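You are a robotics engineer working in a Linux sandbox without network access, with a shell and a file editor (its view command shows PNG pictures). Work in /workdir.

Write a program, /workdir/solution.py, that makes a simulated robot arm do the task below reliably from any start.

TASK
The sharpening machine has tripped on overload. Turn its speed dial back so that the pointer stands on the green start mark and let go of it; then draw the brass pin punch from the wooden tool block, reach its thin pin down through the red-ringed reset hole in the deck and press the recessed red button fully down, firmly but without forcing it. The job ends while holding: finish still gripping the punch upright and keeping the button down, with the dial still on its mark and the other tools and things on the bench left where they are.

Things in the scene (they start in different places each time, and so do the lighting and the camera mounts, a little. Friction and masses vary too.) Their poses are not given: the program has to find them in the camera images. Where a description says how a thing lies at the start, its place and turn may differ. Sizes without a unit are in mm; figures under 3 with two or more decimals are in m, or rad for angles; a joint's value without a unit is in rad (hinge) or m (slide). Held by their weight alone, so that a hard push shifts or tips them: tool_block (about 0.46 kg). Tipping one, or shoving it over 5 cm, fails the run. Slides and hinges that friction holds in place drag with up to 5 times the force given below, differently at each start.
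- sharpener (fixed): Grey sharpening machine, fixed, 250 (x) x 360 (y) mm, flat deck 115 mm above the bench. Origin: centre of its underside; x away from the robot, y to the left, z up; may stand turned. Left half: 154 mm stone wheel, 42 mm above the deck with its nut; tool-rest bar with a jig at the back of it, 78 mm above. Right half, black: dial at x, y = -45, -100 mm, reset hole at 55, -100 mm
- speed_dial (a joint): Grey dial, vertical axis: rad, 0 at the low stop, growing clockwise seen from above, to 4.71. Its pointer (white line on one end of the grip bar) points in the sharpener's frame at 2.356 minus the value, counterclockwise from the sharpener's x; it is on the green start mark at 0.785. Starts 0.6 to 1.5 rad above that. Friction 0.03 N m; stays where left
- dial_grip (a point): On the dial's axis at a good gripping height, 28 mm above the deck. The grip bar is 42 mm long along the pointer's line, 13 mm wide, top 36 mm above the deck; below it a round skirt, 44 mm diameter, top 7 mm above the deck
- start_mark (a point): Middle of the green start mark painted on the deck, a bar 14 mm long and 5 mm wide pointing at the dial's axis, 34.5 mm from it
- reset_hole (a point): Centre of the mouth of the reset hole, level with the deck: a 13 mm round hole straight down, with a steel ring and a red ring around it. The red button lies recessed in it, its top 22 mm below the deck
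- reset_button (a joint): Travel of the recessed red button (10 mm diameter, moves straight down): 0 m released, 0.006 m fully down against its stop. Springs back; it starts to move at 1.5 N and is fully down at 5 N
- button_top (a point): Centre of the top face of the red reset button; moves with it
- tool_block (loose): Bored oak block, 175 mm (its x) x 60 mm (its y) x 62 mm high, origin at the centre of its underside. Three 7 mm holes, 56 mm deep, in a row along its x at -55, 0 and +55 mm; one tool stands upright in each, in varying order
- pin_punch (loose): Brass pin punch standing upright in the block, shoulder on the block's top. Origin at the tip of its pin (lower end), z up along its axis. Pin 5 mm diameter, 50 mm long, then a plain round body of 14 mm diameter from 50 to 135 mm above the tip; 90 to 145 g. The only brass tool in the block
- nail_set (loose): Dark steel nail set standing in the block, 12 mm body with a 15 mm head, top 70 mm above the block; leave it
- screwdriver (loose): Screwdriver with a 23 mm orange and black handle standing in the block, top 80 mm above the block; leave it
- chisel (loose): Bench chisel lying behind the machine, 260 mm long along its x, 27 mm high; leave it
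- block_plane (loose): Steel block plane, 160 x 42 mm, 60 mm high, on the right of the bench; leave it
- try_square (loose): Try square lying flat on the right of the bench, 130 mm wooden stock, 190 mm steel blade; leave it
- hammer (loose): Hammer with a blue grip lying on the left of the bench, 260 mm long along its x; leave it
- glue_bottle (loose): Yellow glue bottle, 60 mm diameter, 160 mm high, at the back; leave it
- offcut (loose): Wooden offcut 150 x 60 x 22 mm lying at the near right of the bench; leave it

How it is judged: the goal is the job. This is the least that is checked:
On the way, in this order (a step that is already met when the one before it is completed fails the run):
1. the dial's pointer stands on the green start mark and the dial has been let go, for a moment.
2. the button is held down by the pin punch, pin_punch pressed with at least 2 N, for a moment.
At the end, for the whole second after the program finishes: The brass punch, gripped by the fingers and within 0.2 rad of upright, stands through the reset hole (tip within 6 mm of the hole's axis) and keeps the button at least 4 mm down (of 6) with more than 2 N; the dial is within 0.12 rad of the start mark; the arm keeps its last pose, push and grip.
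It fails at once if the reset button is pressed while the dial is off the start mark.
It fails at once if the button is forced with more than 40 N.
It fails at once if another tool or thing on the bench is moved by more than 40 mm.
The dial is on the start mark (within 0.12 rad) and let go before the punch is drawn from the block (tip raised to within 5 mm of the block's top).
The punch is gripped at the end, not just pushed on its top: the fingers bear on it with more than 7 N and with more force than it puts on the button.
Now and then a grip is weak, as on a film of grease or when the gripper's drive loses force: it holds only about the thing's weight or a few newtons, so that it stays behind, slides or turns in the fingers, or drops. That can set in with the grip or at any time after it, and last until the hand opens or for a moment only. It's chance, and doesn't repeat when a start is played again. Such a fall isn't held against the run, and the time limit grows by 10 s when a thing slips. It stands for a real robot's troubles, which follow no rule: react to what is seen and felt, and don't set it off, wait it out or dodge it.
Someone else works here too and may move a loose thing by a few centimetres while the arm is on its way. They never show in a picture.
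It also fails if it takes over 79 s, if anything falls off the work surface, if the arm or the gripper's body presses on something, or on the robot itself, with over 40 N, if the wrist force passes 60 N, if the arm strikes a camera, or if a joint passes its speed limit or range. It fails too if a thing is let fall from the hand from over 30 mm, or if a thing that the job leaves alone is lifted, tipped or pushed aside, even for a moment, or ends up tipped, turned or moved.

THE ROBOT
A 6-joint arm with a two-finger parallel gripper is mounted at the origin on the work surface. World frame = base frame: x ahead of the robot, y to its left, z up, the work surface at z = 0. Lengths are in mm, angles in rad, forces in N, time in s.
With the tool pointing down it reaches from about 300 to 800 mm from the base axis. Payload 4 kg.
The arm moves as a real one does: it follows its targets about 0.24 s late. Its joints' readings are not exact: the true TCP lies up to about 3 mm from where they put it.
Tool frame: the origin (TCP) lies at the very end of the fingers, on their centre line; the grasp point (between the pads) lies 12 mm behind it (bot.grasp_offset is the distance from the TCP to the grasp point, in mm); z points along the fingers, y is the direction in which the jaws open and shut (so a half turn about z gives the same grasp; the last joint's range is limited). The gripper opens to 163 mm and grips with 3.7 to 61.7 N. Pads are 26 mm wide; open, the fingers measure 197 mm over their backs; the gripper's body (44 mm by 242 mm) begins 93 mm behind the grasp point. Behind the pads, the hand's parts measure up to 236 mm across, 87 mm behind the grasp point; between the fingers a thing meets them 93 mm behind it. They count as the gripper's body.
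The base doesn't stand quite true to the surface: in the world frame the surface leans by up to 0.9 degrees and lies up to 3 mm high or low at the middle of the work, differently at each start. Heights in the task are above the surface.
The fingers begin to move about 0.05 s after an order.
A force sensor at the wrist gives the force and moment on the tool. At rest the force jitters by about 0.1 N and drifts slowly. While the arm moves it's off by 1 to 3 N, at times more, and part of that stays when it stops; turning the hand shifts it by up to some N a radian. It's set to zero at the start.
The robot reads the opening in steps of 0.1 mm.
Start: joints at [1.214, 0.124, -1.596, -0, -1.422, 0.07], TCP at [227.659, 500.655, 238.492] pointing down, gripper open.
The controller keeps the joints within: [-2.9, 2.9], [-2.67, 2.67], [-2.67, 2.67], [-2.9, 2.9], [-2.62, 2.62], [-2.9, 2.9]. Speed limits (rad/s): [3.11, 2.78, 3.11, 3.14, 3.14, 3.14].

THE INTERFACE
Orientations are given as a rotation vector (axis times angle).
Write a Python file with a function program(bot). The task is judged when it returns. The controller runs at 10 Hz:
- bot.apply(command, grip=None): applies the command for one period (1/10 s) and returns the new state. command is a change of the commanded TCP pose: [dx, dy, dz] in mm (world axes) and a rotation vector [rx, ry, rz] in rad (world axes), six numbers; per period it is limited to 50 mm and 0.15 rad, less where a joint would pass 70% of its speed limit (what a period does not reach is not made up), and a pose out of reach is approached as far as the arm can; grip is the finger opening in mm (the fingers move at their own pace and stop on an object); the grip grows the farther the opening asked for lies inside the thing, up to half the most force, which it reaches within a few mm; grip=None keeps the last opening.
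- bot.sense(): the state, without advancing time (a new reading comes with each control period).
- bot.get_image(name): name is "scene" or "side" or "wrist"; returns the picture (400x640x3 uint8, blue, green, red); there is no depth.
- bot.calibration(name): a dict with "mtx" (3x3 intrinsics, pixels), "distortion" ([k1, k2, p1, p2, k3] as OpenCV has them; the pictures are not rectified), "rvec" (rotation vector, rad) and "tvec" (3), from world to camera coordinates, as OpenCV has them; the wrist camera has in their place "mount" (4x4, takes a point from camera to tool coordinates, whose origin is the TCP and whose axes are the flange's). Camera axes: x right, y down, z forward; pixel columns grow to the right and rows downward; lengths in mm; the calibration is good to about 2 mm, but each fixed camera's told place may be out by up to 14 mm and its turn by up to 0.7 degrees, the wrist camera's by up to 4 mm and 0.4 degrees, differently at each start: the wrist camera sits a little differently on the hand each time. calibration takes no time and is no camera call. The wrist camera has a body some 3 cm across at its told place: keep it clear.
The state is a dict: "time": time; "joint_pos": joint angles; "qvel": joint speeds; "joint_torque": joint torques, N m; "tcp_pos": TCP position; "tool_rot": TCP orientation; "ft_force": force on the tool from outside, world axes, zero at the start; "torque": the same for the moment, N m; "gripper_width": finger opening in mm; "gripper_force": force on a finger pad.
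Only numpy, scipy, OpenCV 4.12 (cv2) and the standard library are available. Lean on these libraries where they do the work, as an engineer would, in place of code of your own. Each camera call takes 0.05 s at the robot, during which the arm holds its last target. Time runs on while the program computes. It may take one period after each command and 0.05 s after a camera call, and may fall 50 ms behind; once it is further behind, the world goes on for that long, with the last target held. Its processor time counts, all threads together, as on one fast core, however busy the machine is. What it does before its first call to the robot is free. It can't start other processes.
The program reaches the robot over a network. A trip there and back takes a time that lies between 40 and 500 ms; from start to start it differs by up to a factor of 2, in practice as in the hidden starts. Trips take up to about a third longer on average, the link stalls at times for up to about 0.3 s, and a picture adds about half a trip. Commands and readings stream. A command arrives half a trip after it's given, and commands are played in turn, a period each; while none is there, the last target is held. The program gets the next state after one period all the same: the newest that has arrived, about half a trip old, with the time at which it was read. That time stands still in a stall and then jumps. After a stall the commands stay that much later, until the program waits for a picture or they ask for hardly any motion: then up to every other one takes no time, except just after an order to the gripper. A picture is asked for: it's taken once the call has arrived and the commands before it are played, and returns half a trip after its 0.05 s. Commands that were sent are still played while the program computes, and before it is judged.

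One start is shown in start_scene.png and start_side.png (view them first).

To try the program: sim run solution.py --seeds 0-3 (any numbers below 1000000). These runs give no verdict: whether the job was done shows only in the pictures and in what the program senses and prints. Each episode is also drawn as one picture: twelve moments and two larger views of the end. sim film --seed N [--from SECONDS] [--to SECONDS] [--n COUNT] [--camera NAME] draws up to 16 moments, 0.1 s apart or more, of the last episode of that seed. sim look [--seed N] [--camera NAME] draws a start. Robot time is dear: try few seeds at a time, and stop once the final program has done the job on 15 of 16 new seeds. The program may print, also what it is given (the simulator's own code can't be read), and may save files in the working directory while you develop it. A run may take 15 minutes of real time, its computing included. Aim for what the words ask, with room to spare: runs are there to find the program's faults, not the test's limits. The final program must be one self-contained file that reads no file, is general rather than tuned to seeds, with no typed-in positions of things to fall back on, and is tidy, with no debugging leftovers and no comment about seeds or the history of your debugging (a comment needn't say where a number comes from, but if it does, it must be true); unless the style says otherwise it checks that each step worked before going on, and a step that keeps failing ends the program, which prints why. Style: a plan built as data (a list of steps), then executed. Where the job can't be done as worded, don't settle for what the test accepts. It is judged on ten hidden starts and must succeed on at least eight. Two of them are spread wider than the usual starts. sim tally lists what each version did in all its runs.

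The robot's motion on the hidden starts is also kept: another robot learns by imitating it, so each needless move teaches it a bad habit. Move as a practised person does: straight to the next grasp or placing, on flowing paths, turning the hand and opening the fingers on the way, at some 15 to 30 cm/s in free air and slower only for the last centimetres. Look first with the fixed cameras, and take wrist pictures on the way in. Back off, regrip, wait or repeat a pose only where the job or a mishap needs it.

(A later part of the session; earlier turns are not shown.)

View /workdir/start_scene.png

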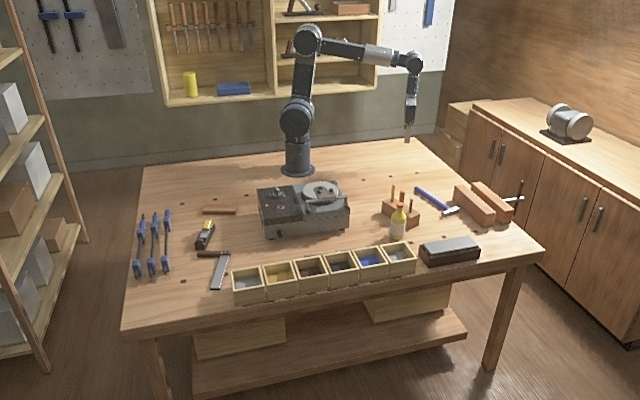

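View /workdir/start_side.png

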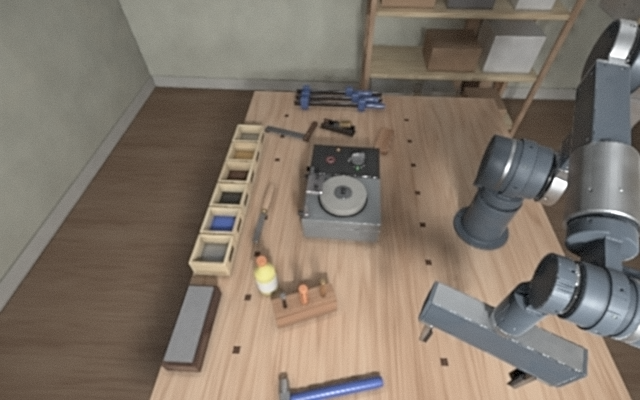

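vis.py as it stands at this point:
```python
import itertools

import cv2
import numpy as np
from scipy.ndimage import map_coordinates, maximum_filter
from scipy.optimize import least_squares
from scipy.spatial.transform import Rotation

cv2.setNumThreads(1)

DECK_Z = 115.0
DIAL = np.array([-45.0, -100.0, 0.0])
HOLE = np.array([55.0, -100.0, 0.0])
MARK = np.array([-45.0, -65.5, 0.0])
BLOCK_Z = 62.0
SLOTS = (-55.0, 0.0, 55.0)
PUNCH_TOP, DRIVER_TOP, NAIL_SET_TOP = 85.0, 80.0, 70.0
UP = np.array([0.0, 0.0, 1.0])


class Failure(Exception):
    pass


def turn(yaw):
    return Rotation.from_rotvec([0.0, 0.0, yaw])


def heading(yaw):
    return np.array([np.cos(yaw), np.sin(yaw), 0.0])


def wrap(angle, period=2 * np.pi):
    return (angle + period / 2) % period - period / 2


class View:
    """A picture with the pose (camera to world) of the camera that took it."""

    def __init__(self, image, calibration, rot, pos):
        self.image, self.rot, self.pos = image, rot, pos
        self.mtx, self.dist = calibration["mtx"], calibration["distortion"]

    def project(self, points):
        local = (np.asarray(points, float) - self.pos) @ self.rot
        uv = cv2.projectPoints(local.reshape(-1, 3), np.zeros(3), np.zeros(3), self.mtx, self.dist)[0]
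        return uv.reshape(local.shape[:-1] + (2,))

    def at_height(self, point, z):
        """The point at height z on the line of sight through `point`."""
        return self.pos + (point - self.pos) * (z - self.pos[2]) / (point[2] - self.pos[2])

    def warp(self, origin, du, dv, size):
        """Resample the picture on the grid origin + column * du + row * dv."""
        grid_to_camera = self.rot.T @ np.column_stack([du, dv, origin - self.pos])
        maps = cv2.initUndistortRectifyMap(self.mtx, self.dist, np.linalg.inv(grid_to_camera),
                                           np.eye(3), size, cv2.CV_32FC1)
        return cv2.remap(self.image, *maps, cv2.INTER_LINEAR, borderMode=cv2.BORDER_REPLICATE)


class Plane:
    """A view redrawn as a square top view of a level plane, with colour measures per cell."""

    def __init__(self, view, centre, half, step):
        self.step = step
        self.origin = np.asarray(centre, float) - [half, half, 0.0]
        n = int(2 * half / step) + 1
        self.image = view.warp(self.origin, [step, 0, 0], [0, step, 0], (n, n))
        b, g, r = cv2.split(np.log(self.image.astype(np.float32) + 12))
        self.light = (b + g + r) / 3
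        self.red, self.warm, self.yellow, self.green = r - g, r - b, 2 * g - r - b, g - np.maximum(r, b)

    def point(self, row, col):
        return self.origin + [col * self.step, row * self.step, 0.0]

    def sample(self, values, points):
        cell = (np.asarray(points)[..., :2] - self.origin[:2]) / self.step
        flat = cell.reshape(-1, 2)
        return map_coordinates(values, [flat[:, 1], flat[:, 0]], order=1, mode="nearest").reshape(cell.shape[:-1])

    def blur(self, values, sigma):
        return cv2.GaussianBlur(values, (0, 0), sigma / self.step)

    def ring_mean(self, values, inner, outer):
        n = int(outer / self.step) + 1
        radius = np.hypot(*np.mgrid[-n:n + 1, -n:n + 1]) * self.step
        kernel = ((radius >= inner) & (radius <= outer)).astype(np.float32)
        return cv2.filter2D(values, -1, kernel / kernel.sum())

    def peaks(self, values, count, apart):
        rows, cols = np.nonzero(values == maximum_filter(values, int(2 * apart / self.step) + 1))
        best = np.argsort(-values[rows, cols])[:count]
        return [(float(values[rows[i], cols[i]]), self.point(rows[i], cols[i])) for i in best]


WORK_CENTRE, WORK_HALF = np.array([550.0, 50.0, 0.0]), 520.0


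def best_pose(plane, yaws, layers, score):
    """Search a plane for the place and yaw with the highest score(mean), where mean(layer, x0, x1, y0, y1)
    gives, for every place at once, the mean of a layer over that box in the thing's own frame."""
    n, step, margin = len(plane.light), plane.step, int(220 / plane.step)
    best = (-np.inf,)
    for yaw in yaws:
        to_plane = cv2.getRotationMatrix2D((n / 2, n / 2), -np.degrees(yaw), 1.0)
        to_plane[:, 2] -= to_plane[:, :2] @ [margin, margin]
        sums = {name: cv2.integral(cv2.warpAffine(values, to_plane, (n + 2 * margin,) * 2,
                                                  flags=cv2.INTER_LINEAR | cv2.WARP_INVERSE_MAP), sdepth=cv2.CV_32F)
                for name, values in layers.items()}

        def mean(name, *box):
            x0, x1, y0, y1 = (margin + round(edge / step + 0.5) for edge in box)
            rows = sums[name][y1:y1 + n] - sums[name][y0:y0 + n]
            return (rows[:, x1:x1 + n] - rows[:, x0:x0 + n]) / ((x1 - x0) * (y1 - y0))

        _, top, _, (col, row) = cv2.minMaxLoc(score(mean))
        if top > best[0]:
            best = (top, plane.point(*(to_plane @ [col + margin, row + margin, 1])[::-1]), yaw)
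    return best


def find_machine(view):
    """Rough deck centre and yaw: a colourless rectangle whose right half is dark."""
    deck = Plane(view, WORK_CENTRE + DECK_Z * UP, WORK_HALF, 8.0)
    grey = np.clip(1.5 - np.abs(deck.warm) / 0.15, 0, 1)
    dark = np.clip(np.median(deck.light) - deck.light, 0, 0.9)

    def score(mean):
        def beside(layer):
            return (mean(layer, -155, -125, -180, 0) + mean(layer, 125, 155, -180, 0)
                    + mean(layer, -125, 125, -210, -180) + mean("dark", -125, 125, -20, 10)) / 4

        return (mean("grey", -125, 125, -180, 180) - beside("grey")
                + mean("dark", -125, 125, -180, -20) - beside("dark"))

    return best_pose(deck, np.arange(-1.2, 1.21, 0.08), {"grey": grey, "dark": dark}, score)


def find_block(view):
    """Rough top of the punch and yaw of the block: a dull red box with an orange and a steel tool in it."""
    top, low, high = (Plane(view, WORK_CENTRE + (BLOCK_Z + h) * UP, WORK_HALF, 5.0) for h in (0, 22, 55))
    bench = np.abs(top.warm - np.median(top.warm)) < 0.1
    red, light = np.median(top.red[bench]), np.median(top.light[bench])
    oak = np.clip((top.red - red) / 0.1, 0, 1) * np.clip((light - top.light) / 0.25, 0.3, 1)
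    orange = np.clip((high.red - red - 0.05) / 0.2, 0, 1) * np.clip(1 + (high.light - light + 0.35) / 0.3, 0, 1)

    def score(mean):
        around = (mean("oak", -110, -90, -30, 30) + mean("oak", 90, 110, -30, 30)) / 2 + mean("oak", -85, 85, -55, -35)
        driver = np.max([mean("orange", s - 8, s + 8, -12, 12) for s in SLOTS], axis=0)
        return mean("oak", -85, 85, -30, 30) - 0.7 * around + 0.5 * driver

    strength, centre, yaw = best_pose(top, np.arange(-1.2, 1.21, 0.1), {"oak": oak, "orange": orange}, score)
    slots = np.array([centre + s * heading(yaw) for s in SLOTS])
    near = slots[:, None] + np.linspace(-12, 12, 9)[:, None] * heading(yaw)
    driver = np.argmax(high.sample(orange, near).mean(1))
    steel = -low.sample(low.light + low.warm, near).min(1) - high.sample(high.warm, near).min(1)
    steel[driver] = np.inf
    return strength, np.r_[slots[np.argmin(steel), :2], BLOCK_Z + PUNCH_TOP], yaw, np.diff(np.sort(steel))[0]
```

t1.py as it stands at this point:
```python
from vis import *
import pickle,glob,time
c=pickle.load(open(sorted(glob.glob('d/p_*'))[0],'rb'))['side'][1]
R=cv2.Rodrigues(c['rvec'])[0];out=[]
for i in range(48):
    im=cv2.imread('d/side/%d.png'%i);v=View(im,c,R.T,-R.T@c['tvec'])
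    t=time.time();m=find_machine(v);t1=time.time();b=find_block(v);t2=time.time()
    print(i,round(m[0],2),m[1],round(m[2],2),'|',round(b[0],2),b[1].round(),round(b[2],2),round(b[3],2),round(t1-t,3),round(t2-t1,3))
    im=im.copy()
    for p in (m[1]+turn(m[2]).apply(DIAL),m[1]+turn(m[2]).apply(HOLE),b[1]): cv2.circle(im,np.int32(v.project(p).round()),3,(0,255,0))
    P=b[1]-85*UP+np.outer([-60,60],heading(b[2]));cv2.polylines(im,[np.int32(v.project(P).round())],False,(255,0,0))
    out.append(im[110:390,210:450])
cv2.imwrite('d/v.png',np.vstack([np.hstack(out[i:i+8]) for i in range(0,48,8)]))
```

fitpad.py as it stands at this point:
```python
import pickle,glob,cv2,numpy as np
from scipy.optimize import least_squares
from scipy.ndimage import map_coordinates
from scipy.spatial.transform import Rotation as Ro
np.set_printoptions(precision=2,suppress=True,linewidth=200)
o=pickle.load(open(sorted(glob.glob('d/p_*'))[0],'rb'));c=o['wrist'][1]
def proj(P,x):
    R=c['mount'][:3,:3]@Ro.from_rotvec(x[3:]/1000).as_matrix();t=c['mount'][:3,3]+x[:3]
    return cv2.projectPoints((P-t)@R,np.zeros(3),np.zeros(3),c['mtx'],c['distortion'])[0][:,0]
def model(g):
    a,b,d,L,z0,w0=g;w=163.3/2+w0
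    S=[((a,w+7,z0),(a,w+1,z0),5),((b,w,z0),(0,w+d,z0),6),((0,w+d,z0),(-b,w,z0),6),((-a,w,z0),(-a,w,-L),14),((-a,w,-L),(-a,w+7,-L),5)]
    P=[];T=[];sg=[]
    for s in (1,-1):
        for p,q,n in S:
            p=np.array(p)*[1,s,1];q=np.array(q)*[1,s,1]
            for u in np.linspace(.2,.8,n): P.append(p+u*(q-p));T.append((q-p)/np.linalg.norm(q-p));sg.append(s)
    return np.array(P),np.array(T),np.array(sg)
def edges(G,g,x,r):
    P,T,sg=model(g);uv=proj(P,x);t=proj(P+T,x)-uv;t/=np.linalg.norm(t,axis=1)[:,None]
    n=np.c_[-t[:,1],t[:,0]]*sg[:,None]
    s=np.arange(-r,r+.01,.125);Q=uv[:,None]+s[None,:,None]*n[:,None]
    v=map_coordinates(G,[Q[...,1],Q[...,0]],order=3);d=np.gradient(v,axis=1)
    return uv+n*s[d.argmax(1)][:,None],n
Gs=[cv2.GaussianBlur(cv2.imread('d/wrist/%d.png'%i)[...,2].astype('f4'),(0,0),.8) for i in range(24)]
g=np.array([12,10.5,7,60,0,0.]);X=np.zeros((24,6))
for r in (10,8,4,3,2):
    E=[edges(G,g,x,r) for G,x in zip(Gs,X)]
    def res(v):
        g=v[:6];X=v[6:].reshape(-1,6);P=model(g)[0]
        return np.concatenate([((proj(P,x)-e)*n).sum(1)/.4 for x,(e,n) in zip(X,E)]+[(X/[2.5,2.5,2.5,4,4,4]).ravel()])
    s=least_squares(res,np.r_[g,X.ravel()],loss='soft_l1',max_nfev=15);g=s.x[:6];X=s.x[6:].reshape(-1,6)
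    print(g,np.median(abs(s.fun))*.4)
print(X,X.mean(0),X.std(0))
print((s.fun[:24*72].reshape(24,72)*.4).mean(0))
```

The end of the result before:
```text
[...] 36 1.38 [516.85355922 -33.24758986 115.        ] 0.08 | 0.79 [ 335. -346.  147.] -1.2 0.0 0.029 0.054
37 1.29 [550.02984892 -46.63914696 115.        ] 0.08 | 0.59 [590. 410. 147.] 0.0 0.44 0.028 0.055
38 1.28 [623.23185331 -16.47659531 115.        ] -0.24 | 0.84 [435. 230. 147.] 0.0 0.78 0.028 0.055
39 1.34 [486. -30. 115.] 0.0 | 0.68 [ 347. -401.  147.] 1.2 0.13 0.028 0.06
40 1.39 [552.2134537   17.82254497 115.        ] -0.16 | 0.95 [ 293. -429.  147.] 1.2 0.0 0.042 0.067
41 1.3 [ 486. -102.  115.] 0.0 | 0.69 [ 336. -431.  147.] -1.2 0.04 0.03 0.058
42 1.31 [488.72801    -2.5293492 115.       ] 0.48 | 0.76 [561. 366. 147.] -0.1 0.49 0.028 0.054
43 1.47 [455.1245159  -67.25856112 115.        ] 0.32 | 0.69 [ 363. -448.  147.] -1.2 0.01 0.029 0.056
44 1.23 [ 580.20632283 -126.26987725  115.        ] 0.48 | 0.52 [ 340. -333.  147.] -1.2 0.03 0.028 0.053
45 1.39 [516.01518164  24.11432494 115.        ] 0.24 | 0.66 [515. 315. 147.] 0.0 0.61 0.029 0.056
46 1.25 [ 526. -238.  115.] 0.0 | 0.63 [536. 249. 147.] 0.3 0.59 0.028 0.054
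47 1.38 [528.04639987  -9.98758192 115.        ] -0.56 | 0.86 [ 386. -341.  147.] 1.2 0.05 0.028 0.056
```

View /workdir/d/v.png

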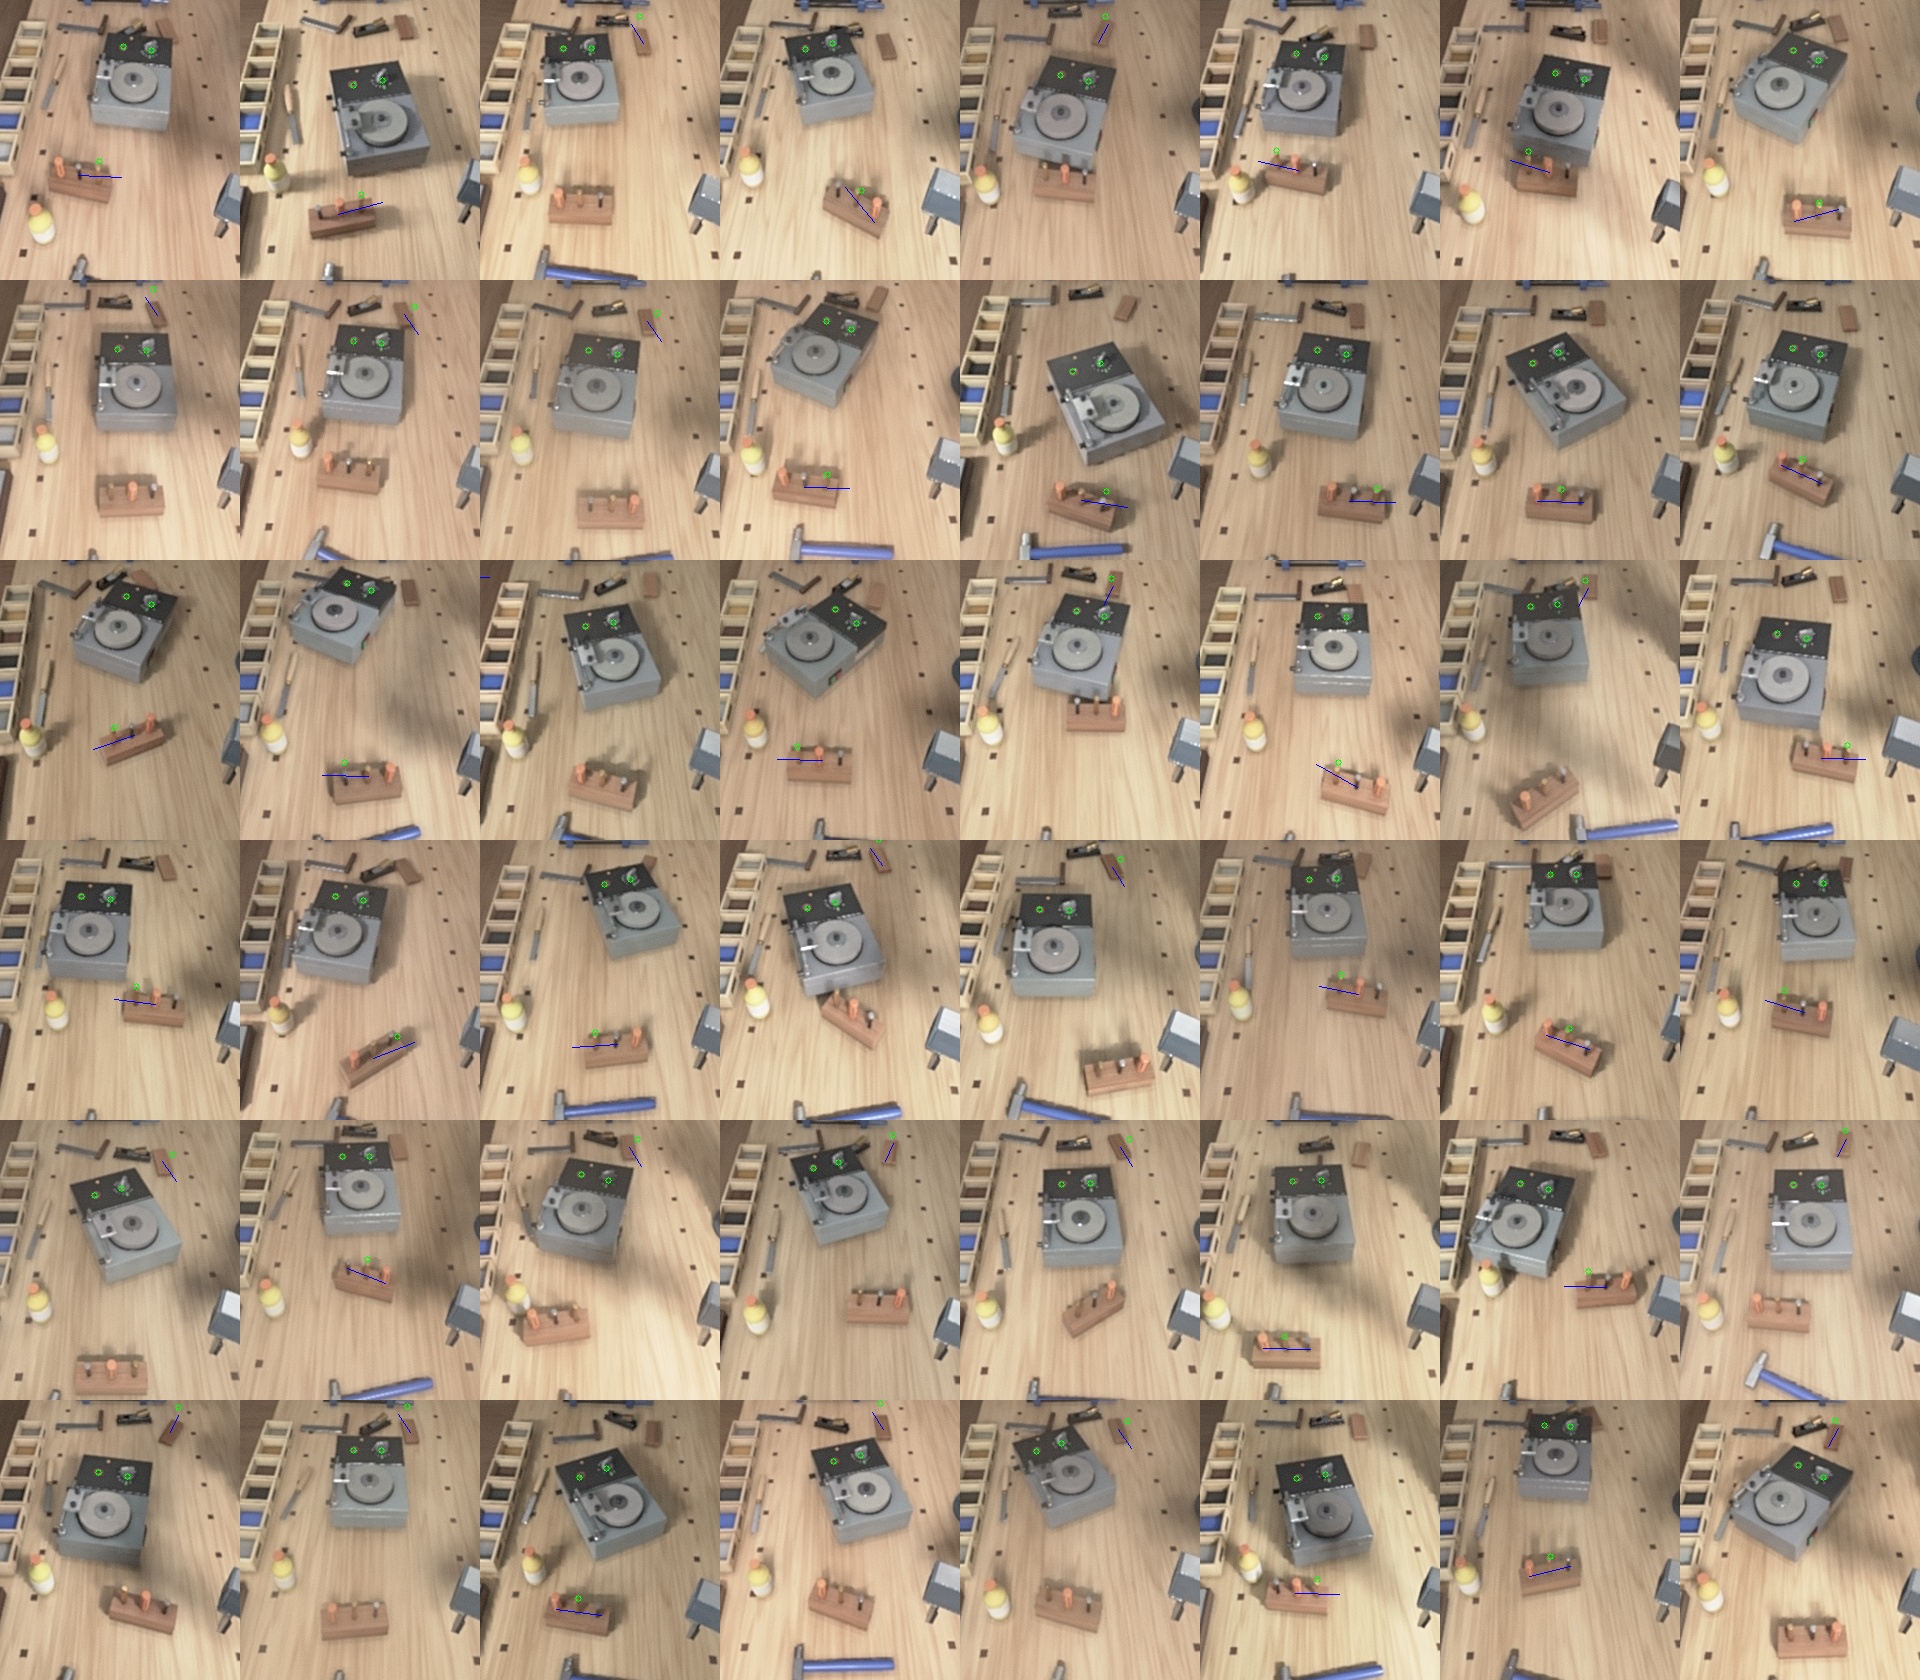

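```bash
cd /workdir; python3 - <<'E'
s=open('vis.py').read()
s=s[:s.index('def find_block')]+'''def find_block(view, machine):
    """Rough top of the punch and yaw of the block, to the left of the machine: a dull red box with an
    orange tool and a steel tool in it. The punch is in the third hole."""
    area = np.array([machine[0], machine[1] + 400, 0.0])
    body, low, high = (Plane(view, area + z * UP, 320, 4.0) for z in (BLOCK_Z / 2, BLOCK_Z + 20, BLOCK_Z + 58))
    bench = np.abs(body.warm - np.median(body.warm)) < 0.1
    red, light = np.median(body.red[bench]), np.median(body.light[bench])
    layers = {"oak": np.clip((body.red - red) / 0.12, 0, 1),
              "orange": np.clip((high.red - red - 0.08) / 0.2, 0, 1) * np.clip(2.5 + (high.light - light) / 0.25, 0, 1),
              "steel": np.clip(low.blur(low.warm + low.light, 12) - low.warm - low.light, 0, 0.6)
              + np.clip(high.blur(high.warm, 12) - high.warm, 0, 0.4)}
    orders = list(itertools.permutations(SLOTS))

    def tools(mean, order):
        driver, nail_set, _ = order
        return (0.6 * mean("orange", driver - 8, driver + 8, -14, 14)
                + mean("steel", nail_set - 6, nail_set + 6, -10, 10))

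    def score(mean, order):
        ends = mean("oak", -112, -92, -40, 40) + mean("oak", 92, 112, -40, 40)
        sides = mean("oak", -85, 85, -68, -48) + mean("oak", -85, 85, 48, 68)
        return mean("oak", -86, 86, -42, 42) - (ends + sides) / 3 + tools(mean, order)

    strength, centre, yaw, order = best_pose(body, np.arange(-1.2, 1.21, 0.08), layers, score, orders)
    return strength, np.r_[(centre + order[2] * heading(yaw))[:2], BLOCK_Z + PUNCH_TOP], yaw, 0
'''
s=s.replace("def best_pose(plane, yaws, layers, score):","def best_pose(plane, yaws, layers, score, variants=(None,)):")
s=s.replace("        def mean(name, *box)","        @functools.cache\n        def mean(name, *box)").replace("import itertools","import functools\nimport itertools")
s=s.replace("""        _, top, _, (col, row) = cv2.minMaxLoc(score(mean))
        if top > best[0]:
            best = (top, plane.point(*(to_plane @ [col + margin, row + margin, 1])[::-1]), yaw)""","""        for variant in variants:
            _, top, _, (col, row) = cv2.minMaxLoc(score(mean, variant))
            if top > best[0]:
                best = (top, plane.point(*(to_plane @ [col + margin, row + margin, 1])[::-1]), yaw, variant)""").replace("    def score(mean):","    def score(mean, _):")
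open('vis.py','w').write(s)
E
sed -i 's/find_block(v)/find_block(v,m[1])/;s/m\[1\],round/m[1].round(),round/' t1.py; python3 t1.py | awk '{printf "%s\n",$0}' | cut -d'|' -f2 | paste - - 
```

View /workdir/d/v.png

```text
 1.25 [566. 274. 147.] -0.08 0 0.029 0.088	 1.32 [502. 354. 147.] 0.24 0 0.029 0.086
 1.21 [559. 348. 147.] 0.0 0 0.029 0.086	 1.19 [464. 347. 147.] -0.48 0 0.028 0.086
 1.1 [607. 273. 147.] -0.08 0 0.029 0.094	 1.32 [631. 239. 147.] -0.16 0 0.043 0.09
 1.17 [599. 254. 147.] -0.08 0 0.029 0.087	 0.99 [463. 377. 147.] 0.0 0 0.029 0.092
 1.03 [534. 383. 147.] 0.08 0 0.029 0.088	 1.0 [483. 310. 147.] 0.0 0 0.029 0.089
 1.02 [474. 407. 147.] 0.0 0 0.029 0.086	 1.1 [542. 350. 147.] 0.0 0 0.029 0.089
 1.16 [501. 396. 147.] -0.24 0 0.029 0.088	 1.2 [368. 386. 147.] -0.08 0 0.029 0.089
 1.33 [509. 391. 147.] 0.0 0 0.03 0.086	 1.33 [507. 319. 147.] -0.4 0 0.028 0.089
 1.57 [528. 280. 147.] 0.32 0 0.028 0.088	 1.18 [488. 386. 147.] 0.16 0 0.039 0.092
 1.33 [499. 395. 147.] -0.24 0 0.029 0.085	 1.36 [617. 343. 147.] 0.0 0 0.028 0.088
 1.19 [464. 195. 147.] -0.16 0 0.028 0.086	 1.3 [466. 389. 147.] -0.24 0 0.028 0.088
 1.08 [544. 421. 147.] 0.64 0 0.03 0.087	 1.34 [385. 332. 147.] -0.16 0 0.029 0.087
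 1.38 [466. 220. 147.] -0.08 0 0.028 0.085	 0.91 [473. 369. 147.] 0.56 0 0.028 0.086
 1.16 [520. 353. 147.] 0.08 0 0.028 0.085	 1.22 [526. 236. 147.] -0.48 0 0.028 0.086
 1.42 [461. 420. 147.] 0.16 0 0.028 0.084	 1.16 [453. 183. 147.] -0.16 0 0.028 0.085
 1.48 [489. 346. 147.] -0.4 0 0.029 0.085	 1.4 [556. 249. 147.] -0.16 0 0.028 0.087
 1.16 [470. 469. 147.] 0.0 0 0.029 0.086	 1.11 [490. 202. 147.] -0.24 0 0.028 0.087
 1.19 [570. 327. 147.] 0.32 0 0.028 0.086	 1.46 [457. 284. 147.] 0.0 0 0.029 0.087
 1.0 [518. 312. 147.] 0.48 0 0.028 0.084	 1.23 [594. 409. 147.] 0.0 0 0.028 0.086
 1.47 [434. 236. 147.] 0.08 0 0.028 0.083	 1.21 [566. 314. 147.] 0.0 0 0.028 0.087
 1.46 [498. 337. 147.] -0.24 0 0.027 0.086	 0.96 [520. 377. 147.] 0.08 0 0.029 0.086
 1.29 [564. 365. 147.] -0.16 0 0.028 0.085	 1.24 [506. 337. 147.] -0.32 0 0.028 0.087
 1.01 [593. 333. 147.] -0.24 0 0.028 0.086	 1.4 [513. 316. 147.] 0.0 0 0.028 0.087
 1.05 [541. 256. 147.] 0.24 0 0.028 0.085	 1.46 [531. 426. 147.] 0.0 0 0.028 0.087
```

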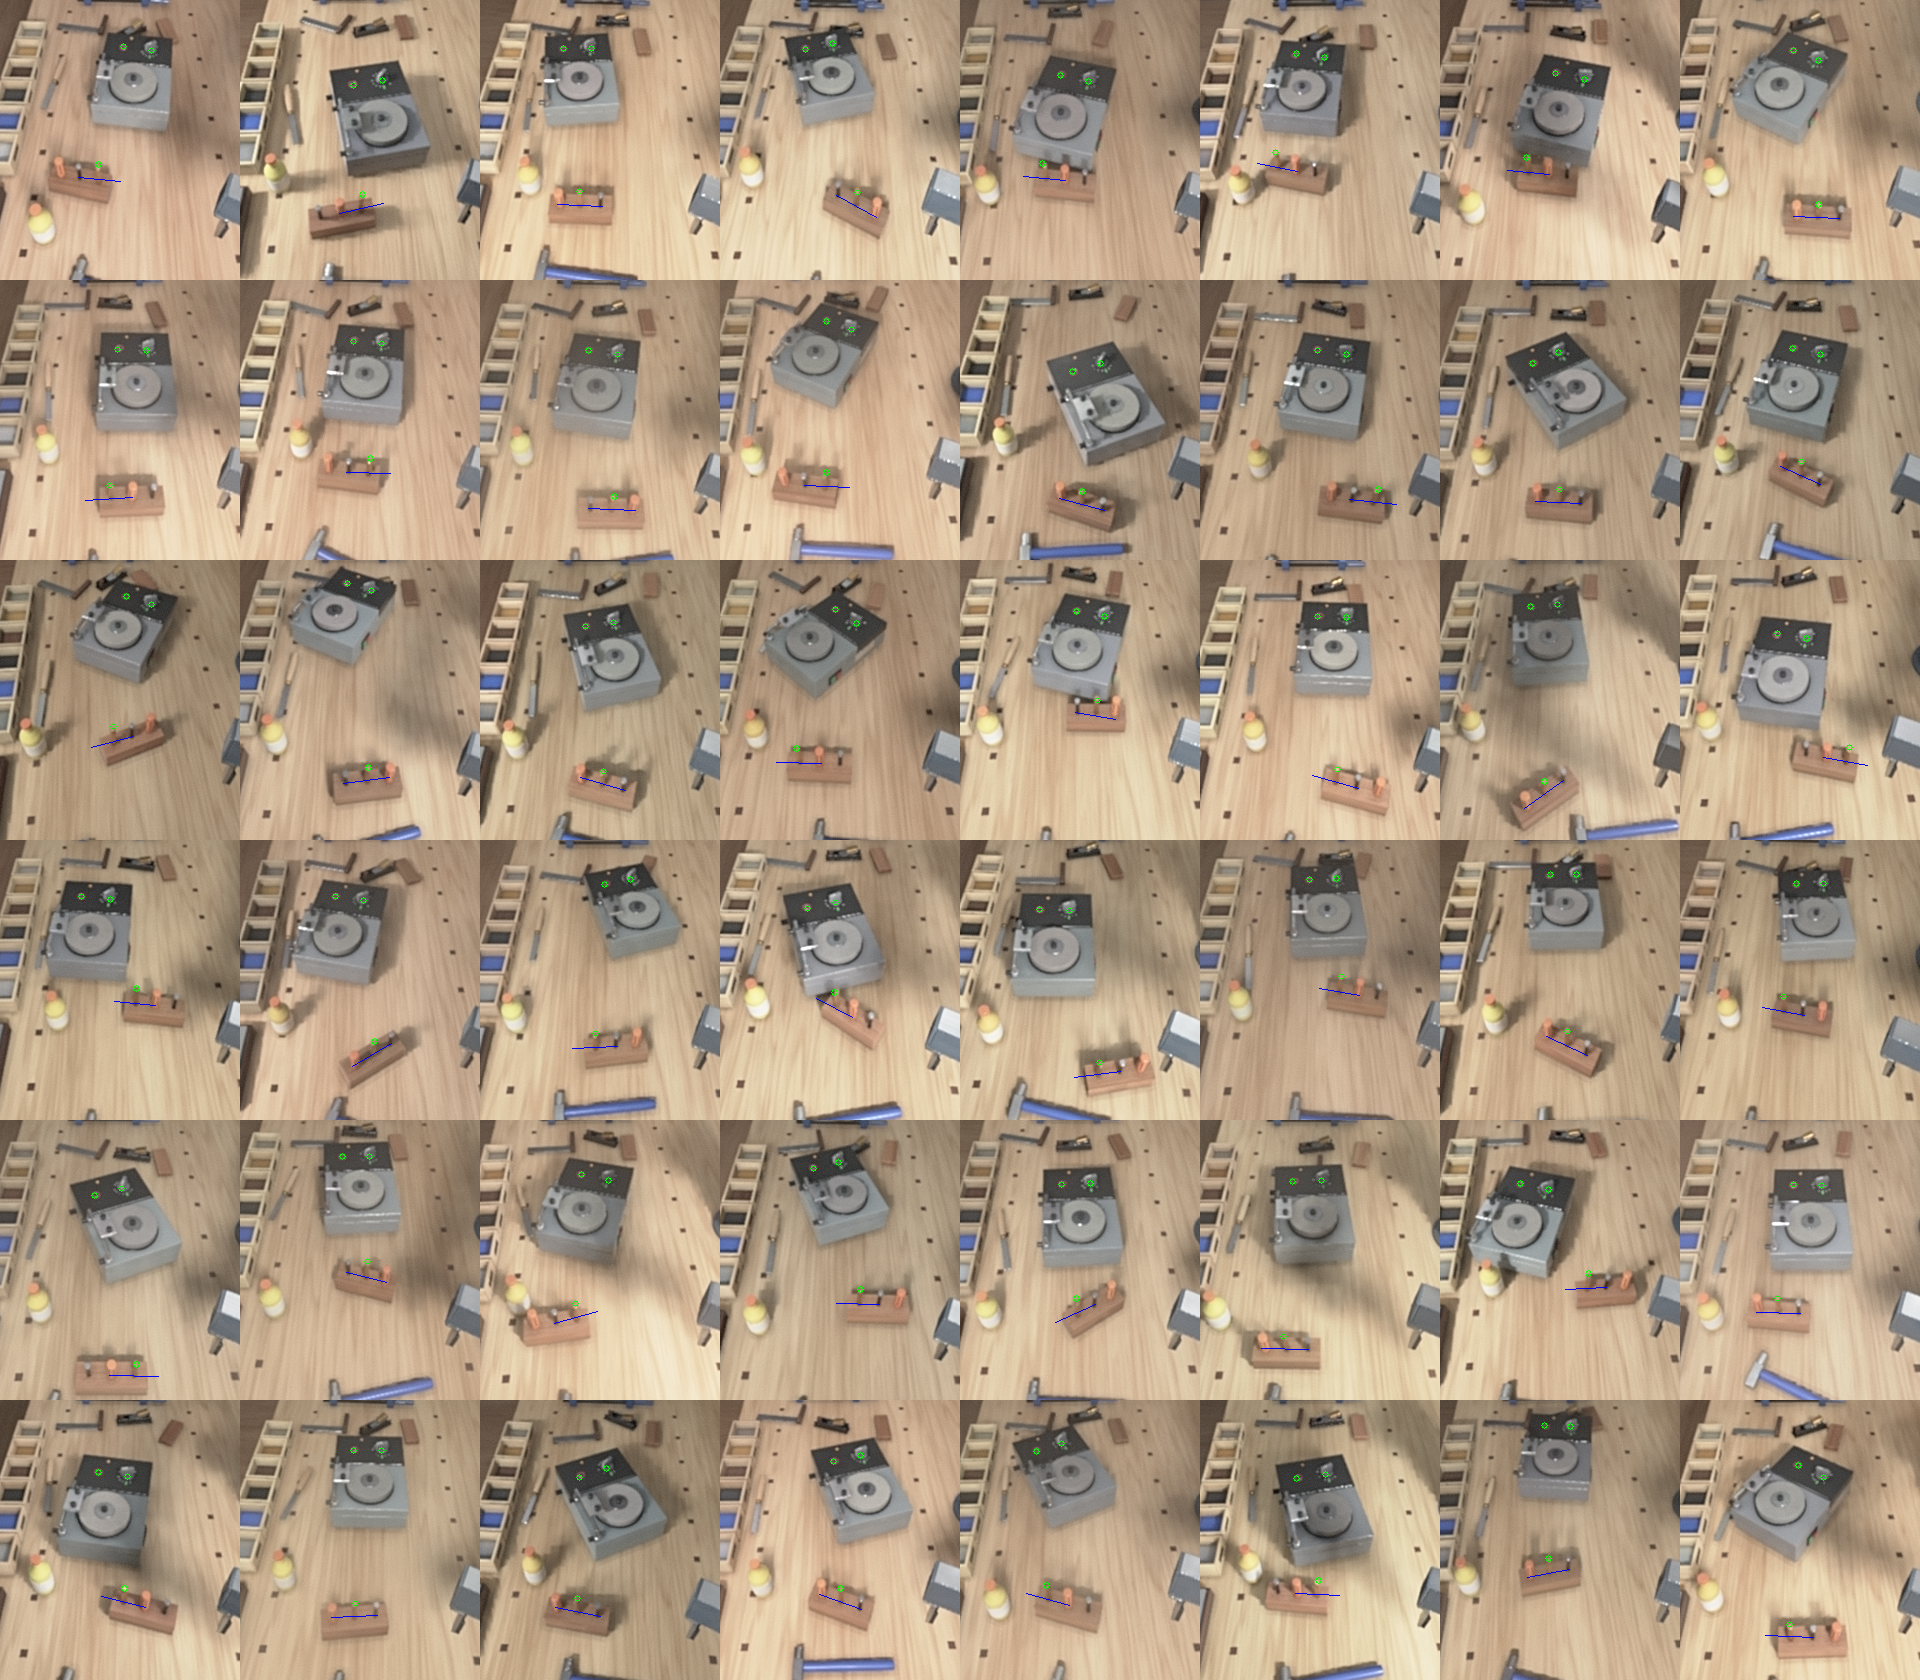

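```bash
cd /workdir; cat >> vis.py <<'E'


# ---------------------------------------------------------------- wrist camera

PAD_HALF, PAD_END, PAD_ROOT, GROOVE_HALF, GROOVE_DEPTH, PAD_INSET = 11.7, -4.6, -59.6, 8.7, 6.0, 0.6


def calibrate_mount(image, calibration, opening):
    """Camera pose in the tool frame, corrected so that the pads' outlines lie where the picture has them."""
    y = opening / 2 - PAD_INSET
    outline = [((PAD_HALF, y + 7, PAD_END), (PAD_HALF, y + 1, PAD_END), 5),
               ((GROOVE_HALF, y, PAD_END), (0, y + GROOVE_DEPTH, PAD_END), 6),
               ((0, y + GROOVE_DEPTH, PAD_END), (-GROOVE_HALF, y, PAD_END), 6),
               ((-PAD_HALF, y, PAD_END), (-PAD_HALF, y, PAD_ROOT), 14),
               ((-PAD_HALF, y, PAD_ROOT), (-PAD_HALF, y + 7, PAD_ROOT), 5)]
    rows = [(np.multiply(np.add(p, u * np.subtract(q, p)), [1, side, 1]), np.subtract(q, p) * [1, side, 1], side)
            for side in (1, -1) for p, q, count in outline for u in np.linspace(0.2, 0.8, count)]
    points, along, sides = (np.array(column, float) for column in zip(*rows))
    mount = calibration["mount"]
    shade = cv2.GaussianBlur(image[..., 2].astype(np.float32), (0, 0), 0.8)

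    def camera(error):
        return View(image, calibration, mount[:3, :3] @ Rotation.from_rotvec(error[3:]).as_matrix(),
                    mount[:3, 3] + error[:3])

    error, spread = np.zeros(6), np.repeat([2.0, 0.003], 3)
    for reach in (12, 5, 2):
        pixels = camera(error).project(points)
        tangent = camera(error).project(points + 0.05 * along) - pixels
        normal = tangent[:, ::-1] * [-1, 1] * (sides / np.linalg.norm(tangent, axis=1))[:, None]
        offsets = np.arange(-reach, reach + 0.1, 0.25)
        probes = pixels[:, None] + offsets[:, None] * normal[:, None]
        profile = map_coordinates(shade, [probes[..., 1], probes[..., 0]], order=1, mode="nearest")
        slope = gaussian_filter1d(profile, 3, axis=1, order=1, mode="nearest")
        edges = pixels + normal * offsets[slope.argmax(1), None]
        fit = least_squares(lambda e: np.r_[((camera(e).project(points) - edges) * normal).sum(1) / 0.4, e / spread],
                            error, loss="soft_l1", x_scale=spread, max_nfev=12)
        error = fit.x
    print("mount", error[:3].round(2), (error[3:]*1000).round(1), np.mean(np.abs(fit.fun) < 2))
    if np.mean(np.abs(fit.fun) < 2) < 0.7:
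        raise Failure("the finger pads are not clear in the wrist picture")
    return camera(error).rot, camera(error).pos


def fit_circle(plane, strength, centre, radii):
    """Circle through the strongest radial responses about a rough centre: centre, radius, share that fits."""
    rays = np.array([heading(a) for a in np.linspace(0, 2 * np.pi, 48, endpoint=False)])
    for _ in range(2):
        response = strength(centre + radii[:, None] * rays[:, None])
        found = (centre + radii[response.argmax(1), None] * rays)[:, :2]
        fit = least_squares(lambda c: np.linalg.norm(found - c[:2], axis=1) - c[2], np.r_[centre[:2], radii.mean()],
                            loss="cauchy", f_scale=0.3, max_nfev=20)
        centre = np.r_[fit.x[:2], centre[2]]
    return centre, fit.x[2], np.mean(np.abs(fit.fun) < 0.7)


def find_ring(view, guess, reach):
    """Centre of the red ring, at the height of the guess."""
    deck = Plane(view, guess, reach + 20, 1.0)
    red = np.clip(np.minimum(deck.red, -deck.yellow), 0, 0.5)
    score = deck.ring_mean(red, 11, 14) - deck.ring_mean(red, 17, 20) - deck.ring_mean(red, 7, 8.5)
    strength, centre = deck.peaks(score, 1, 10)[0]
    deck = Plane(view, centre, 22, 0.4)
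    red = deck.blur(deck.red, 0.9)
    centre, radius, share = fit_circle(deck, lambda p: deck.sample(red, p), centre, np.arange(9, 16, 0.1))
    print("ring", round(strength, 2), centre.round(1), round(radius, 2), share)
    if strength < 0.08 or share < 0.6:
        raise Failure("the red ring is not in view")
    return centre


def find_mark(view, guess, reach):
    """Centre of the green mark, at the height of the guess."""
    deck = Plane(view, guess, reach, 1.0)
    strength, centre = deck.peaks(deck.blur(deck.green, 2), 1, 10)[0]
    if strength < 0.1:
        raise Failure("the green mark is not in view")
    deck = Plane(view, centre, 14, 0.4)
    green = deck.image[..., 1] - deck.image[..., ::2].mean(2)
    moments = cv2.moments(np.float32(np.clip(green / green.max() - 0.3, 0, 0.4)))
    print("mark", round(strength, 2))
    return deck.point(moments["m01"] / moments["m00"], moments["m10"] / moments["m00"])


def locate_machine(view, centre, yaw):
    """Deck centre and yaw from the ring and the mark; their distance apart gives the deck's height."""
    ring = find_ring(view, centre + turn(yaw).apply(HOLE), 60)
    mark = find_mark(view, centre + turn(yaw).apply(MARK), 60)
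    seen, known = mark - ring, MARK - HOLE
    scale = np.linalg.norm(known) / np.linalg.norm(seen)
    if abs(scale - 1) > 0.07:
        raise Failure("the ring and the mark are the wrong distance apart")
    yaw = wrap(np.arctan2(seen[1], seen[0]) - np.arctan2(known[1], known[0]))
    return view.pos + (ring - view.pos) * scale - turn(yaw).apply(HOLE), yaw


def read_pointer(view, dial):
    """World heading of the white line on the dial's grip bar; `dial` is on the axis, level with the deck."""
    top = Plane(view, dial + 36 * UP, 28, 0.4)
    light = top.blur(top.light, 0.5)
    angles, shifts = np.arange(-np.pi, np.pi, 0.015), np.arange(-2.5, 2.6, 0.33)
    along = np.stack([np.cos(angles), np.sin(angles)], 1)[:, None, None]
    across = along[..., ::-1] * [-1, 1]
    line = dial[:2] + np.arange(3, 19, 1.5)[:, None] * along + shifts[:, None, None] * across
    ridge = top.sample(light, line) - np.maximum(top.sample(light, line + 3.2 * across),
                                                 top.sample(light, line - 3.2 * across))
    score = ridge.mean(2) + ridge.min(2)
    i, j = np.unravel_index(score.argmax(), score.shape)
    print("pointer", round(angles[i], 3), round(shifts[j], 2), round(score.max(), 2))
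    if score.max() < 0.08:
        raise Failure("the dial's pointer is not in view")
    return angles[i]


def find_punch(view, guess):
    """Centre of the punch's top face: a 14 mm disc that is yellower than what lies around it."""
    top = Plane(view, guess, 110, 1.0)
    inner = top.ring_mean(top.yellow, 0, 5)
    smooth = np.pad(top.blur(top.yellow, 1.5), 12, mode="edge")
    n = len(inner)
    around = np.sort([smooth[12 + dy:12 + dy + n, 12 + dx:12 + dx + n]
                      for dx, dy, _ in (np.int32(np.round(11 * heading(a))) for a in np.arange(8) * np.pi / 4)], axis=0)
    peaks = top.peaks(inner - around[-2], 3, 10)
    strength, centre = peaks[0]
    top = Plane(view, centre, 16, 0.3)
    yellow = top.blur(top.yellow, 0.7)
    centre, radius, share = fit_circle(top, lambda p: -np.gradient(top.sample(yellow, p), axis=1), centre,
                                       np.arange(4, 10, 0.1))
    print("punch", [round(p[0], 2) for p in peaks], centre.round(1), round(radius, 2), share)
    return centre
E
sed -i 's/import map_coordinates, maximum_filter/import gaussian_filter1d, map_coordinates, maximum_filter/' vis.py
cat > t2.py <<'E'
from vis import *
import pickle,time
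log,sh,c=pickle.load(open('d/ex1.pkl','rb'))
for i in range(24):
    t=time.time();r=calibrate_mount(cv2.imread('d/wrist/%d.png'%i),c,163.3)
    if i==0: R,T=r;print(time.time()-t)
for R,T in ((R,T),(c['mount'][:3,:3],c['mount'][:3,3])):
  for i,(im,a,b) in enumerate(sh):
    Rt=Rotation.from_rotvec(b['tool_rot']).as_matrix();v=View(im,c,Rt@R,b['tcp_pos']+Rt@T)
    t=time.time()
    if 0<i<4:
        m,y=locate_machine(v,np.array([466,-114,115.]),-.16);d=m+turn(y).apply(DIAL);print('>>',d.round(2),y,(m+turn(y).apply(HOLE)).round(2),time.time()-t)
        if i<3: read_pointer(v,d);print(time.time()-t)
    if i>4: find_punch(v,np.array([566,274,147.]));print(time.time()-t)
E
python3 t2.py
```

```text
mount [ 1.38 -1.92  0.14] [0.8 5.9 2.6] 1.0
0.057523250579833984
mount [ 1.29  2.4  -0.35] [-2.1  2.5  1.8] 1.0
mount [ 2.37 -0.45 -1.41] [-1.2 -0.9 -3.3] 1.0
mount [-1.06 -0.28  0.7 ] [1.5 2.5 1.3] 1.0
mount [-1.49 -0.01 -3.93] [0.  1.5 4. ] 1.0
mount [-3.53 -1.45 -2.58] [ 0.2  2.5 -2.9] 1.0
mount [-0.81 -1.98  1.7 ] [2.4 5.  1.4] 1.0
mount [-0.67  1.3  -0.23] [ 2.  -0.3  2.8] 1.0
mount [ 0.39  1.63 -0.12] [-0.1 -1.9 -4.4] 1.0
mount [ 0.05 -1.66  0.33] [-4.8  0.9 -0.1] 1.0
mount [ 1.73  2.25 -2.79] [-1.2  3.2  2.2] 1.0
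mount [ 2.4  -1.23 -2.43] [ 0.4 -0.9 -2.9] 1.0
mount [-1.95 -0.76  1.56] [ 0.6  6.4 -1.6] 0.9871794871794872
mount [ 0.18 -1.93  1.06] [-5.2 -0.7 -1.9] 1.0
mount [ 1.58 -1.29 -0.1 ] [-3.5  3.6  0.5] 1.0
mount [-1.17  2.6   1.15] [ 1.5  5.9 -1. ] 1.0
mount [1.82 0.41 1.1 ] [-1.6  1.1 -2.7] 1.0
mount [-2.83  0.5   1.59] [-0.2  0.3 -5.4] 1.0
mount [ 1.73 -1.18  1.69] [-0.4  3.  -3.7] 1.0
mount [ 0.75  1.39 -0.67] [-3.7  3.3 -5.1] 1.0
mount [-0.78 -0.44  0.59] [0.8 2.8 1. ] 1.0
mount [-1.48 -0.03  0.13] [-2.4 -0.8 -1.1] 1.0
mount [ 0.9  -0.8  -2.18] [-1.9  2.   2.3] 1.0
mount [ 0.19 -0.55  1.94] [ 2.1  1.  -3.5] 1.0
ring 0.36 [ 508.9 -231.8  115. ] 12.36 1.0
mark 0.32
>> [ 409.06 -220.53  118.7 ] -0.1060707761642754 [ 508.5  -231.11  118.7 ] 0.0383145809173584
pointer 0.593 -0.19 0.63
0.05452561378479004
ring 0.42 [ 509.  -231.8  115. ] 12.39 1.0
mark 0.32
>> [ 409.1  -220.47  118.38] -0.10502506387566157 [ 508.55 -230.95  118.38] 0.03375887870788574
pointer 0.593 -0.19 0.64
0.053696393966674805
ring 0.4 [ 510.2 -232.6  115. ] 12.38 1.0
mark 0.31
>> [ 409.77 -221.09  117.78] -0.10394768536107835 [ 509.23 -231.46  117.78] 0.03192949295043945
punch [0.2, 0.05, 0.03] [570.2 274.9 147. ] 7.6 0.9791666666666666
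0.025272607803344727
punch [0.17, 0.05, 0.04] [570.  274.5 147. ] 7.38 0.8333333333333334
0.025564908981323242
punch [0.16, 0.1, 0.06] [569.7 276.4 147. ] 6.96 0.9375
0.025893449783325195
ring 0.37 [ 507.6 -232.7  115. ] 12.32 1.0
mark 0.32
>> [ 407.74 -221.56  118.66] -0.1043573577974386 [ 507.2  -231.97  118.66] 0.03225851058959961
pointer 0.593 -0.52 0.62
0.04767632484436035
ring 0.42 [ 508.  -232.8  115. ] 12.37 1.0
mark 0.32
>> [ 408.04 -221.76  118.42] -0.10254772646974741 [ 507.52 -232.    118.42] 0.03246879577636719
pointer 0.608 -0.52 0.64
0.047284841537475586
ring 0.39 [ 510.6 -234.   115. ] 12.37 1.0
mark 0.3
>> [ 410.27 -222.84  117.4 ] -0.10134996540748009 [ 509.76 -232.96  117.4 ] 0.03207564353942871
punch [0.2, 0.05, 0.03] [569.2 273.4 147. ] 7.55 0.9791666666666666
0.02477097511291504
punch [0.17, 0.04, 0.04] [569.3 272.9 147. ] 7.31 0.8541666666666666
0.027579784393310547
punch [0.16, 0.1, 0.07] [568.1 275.8 147. ] 7.04 0.9166666666666666
0.024860143661499023
```

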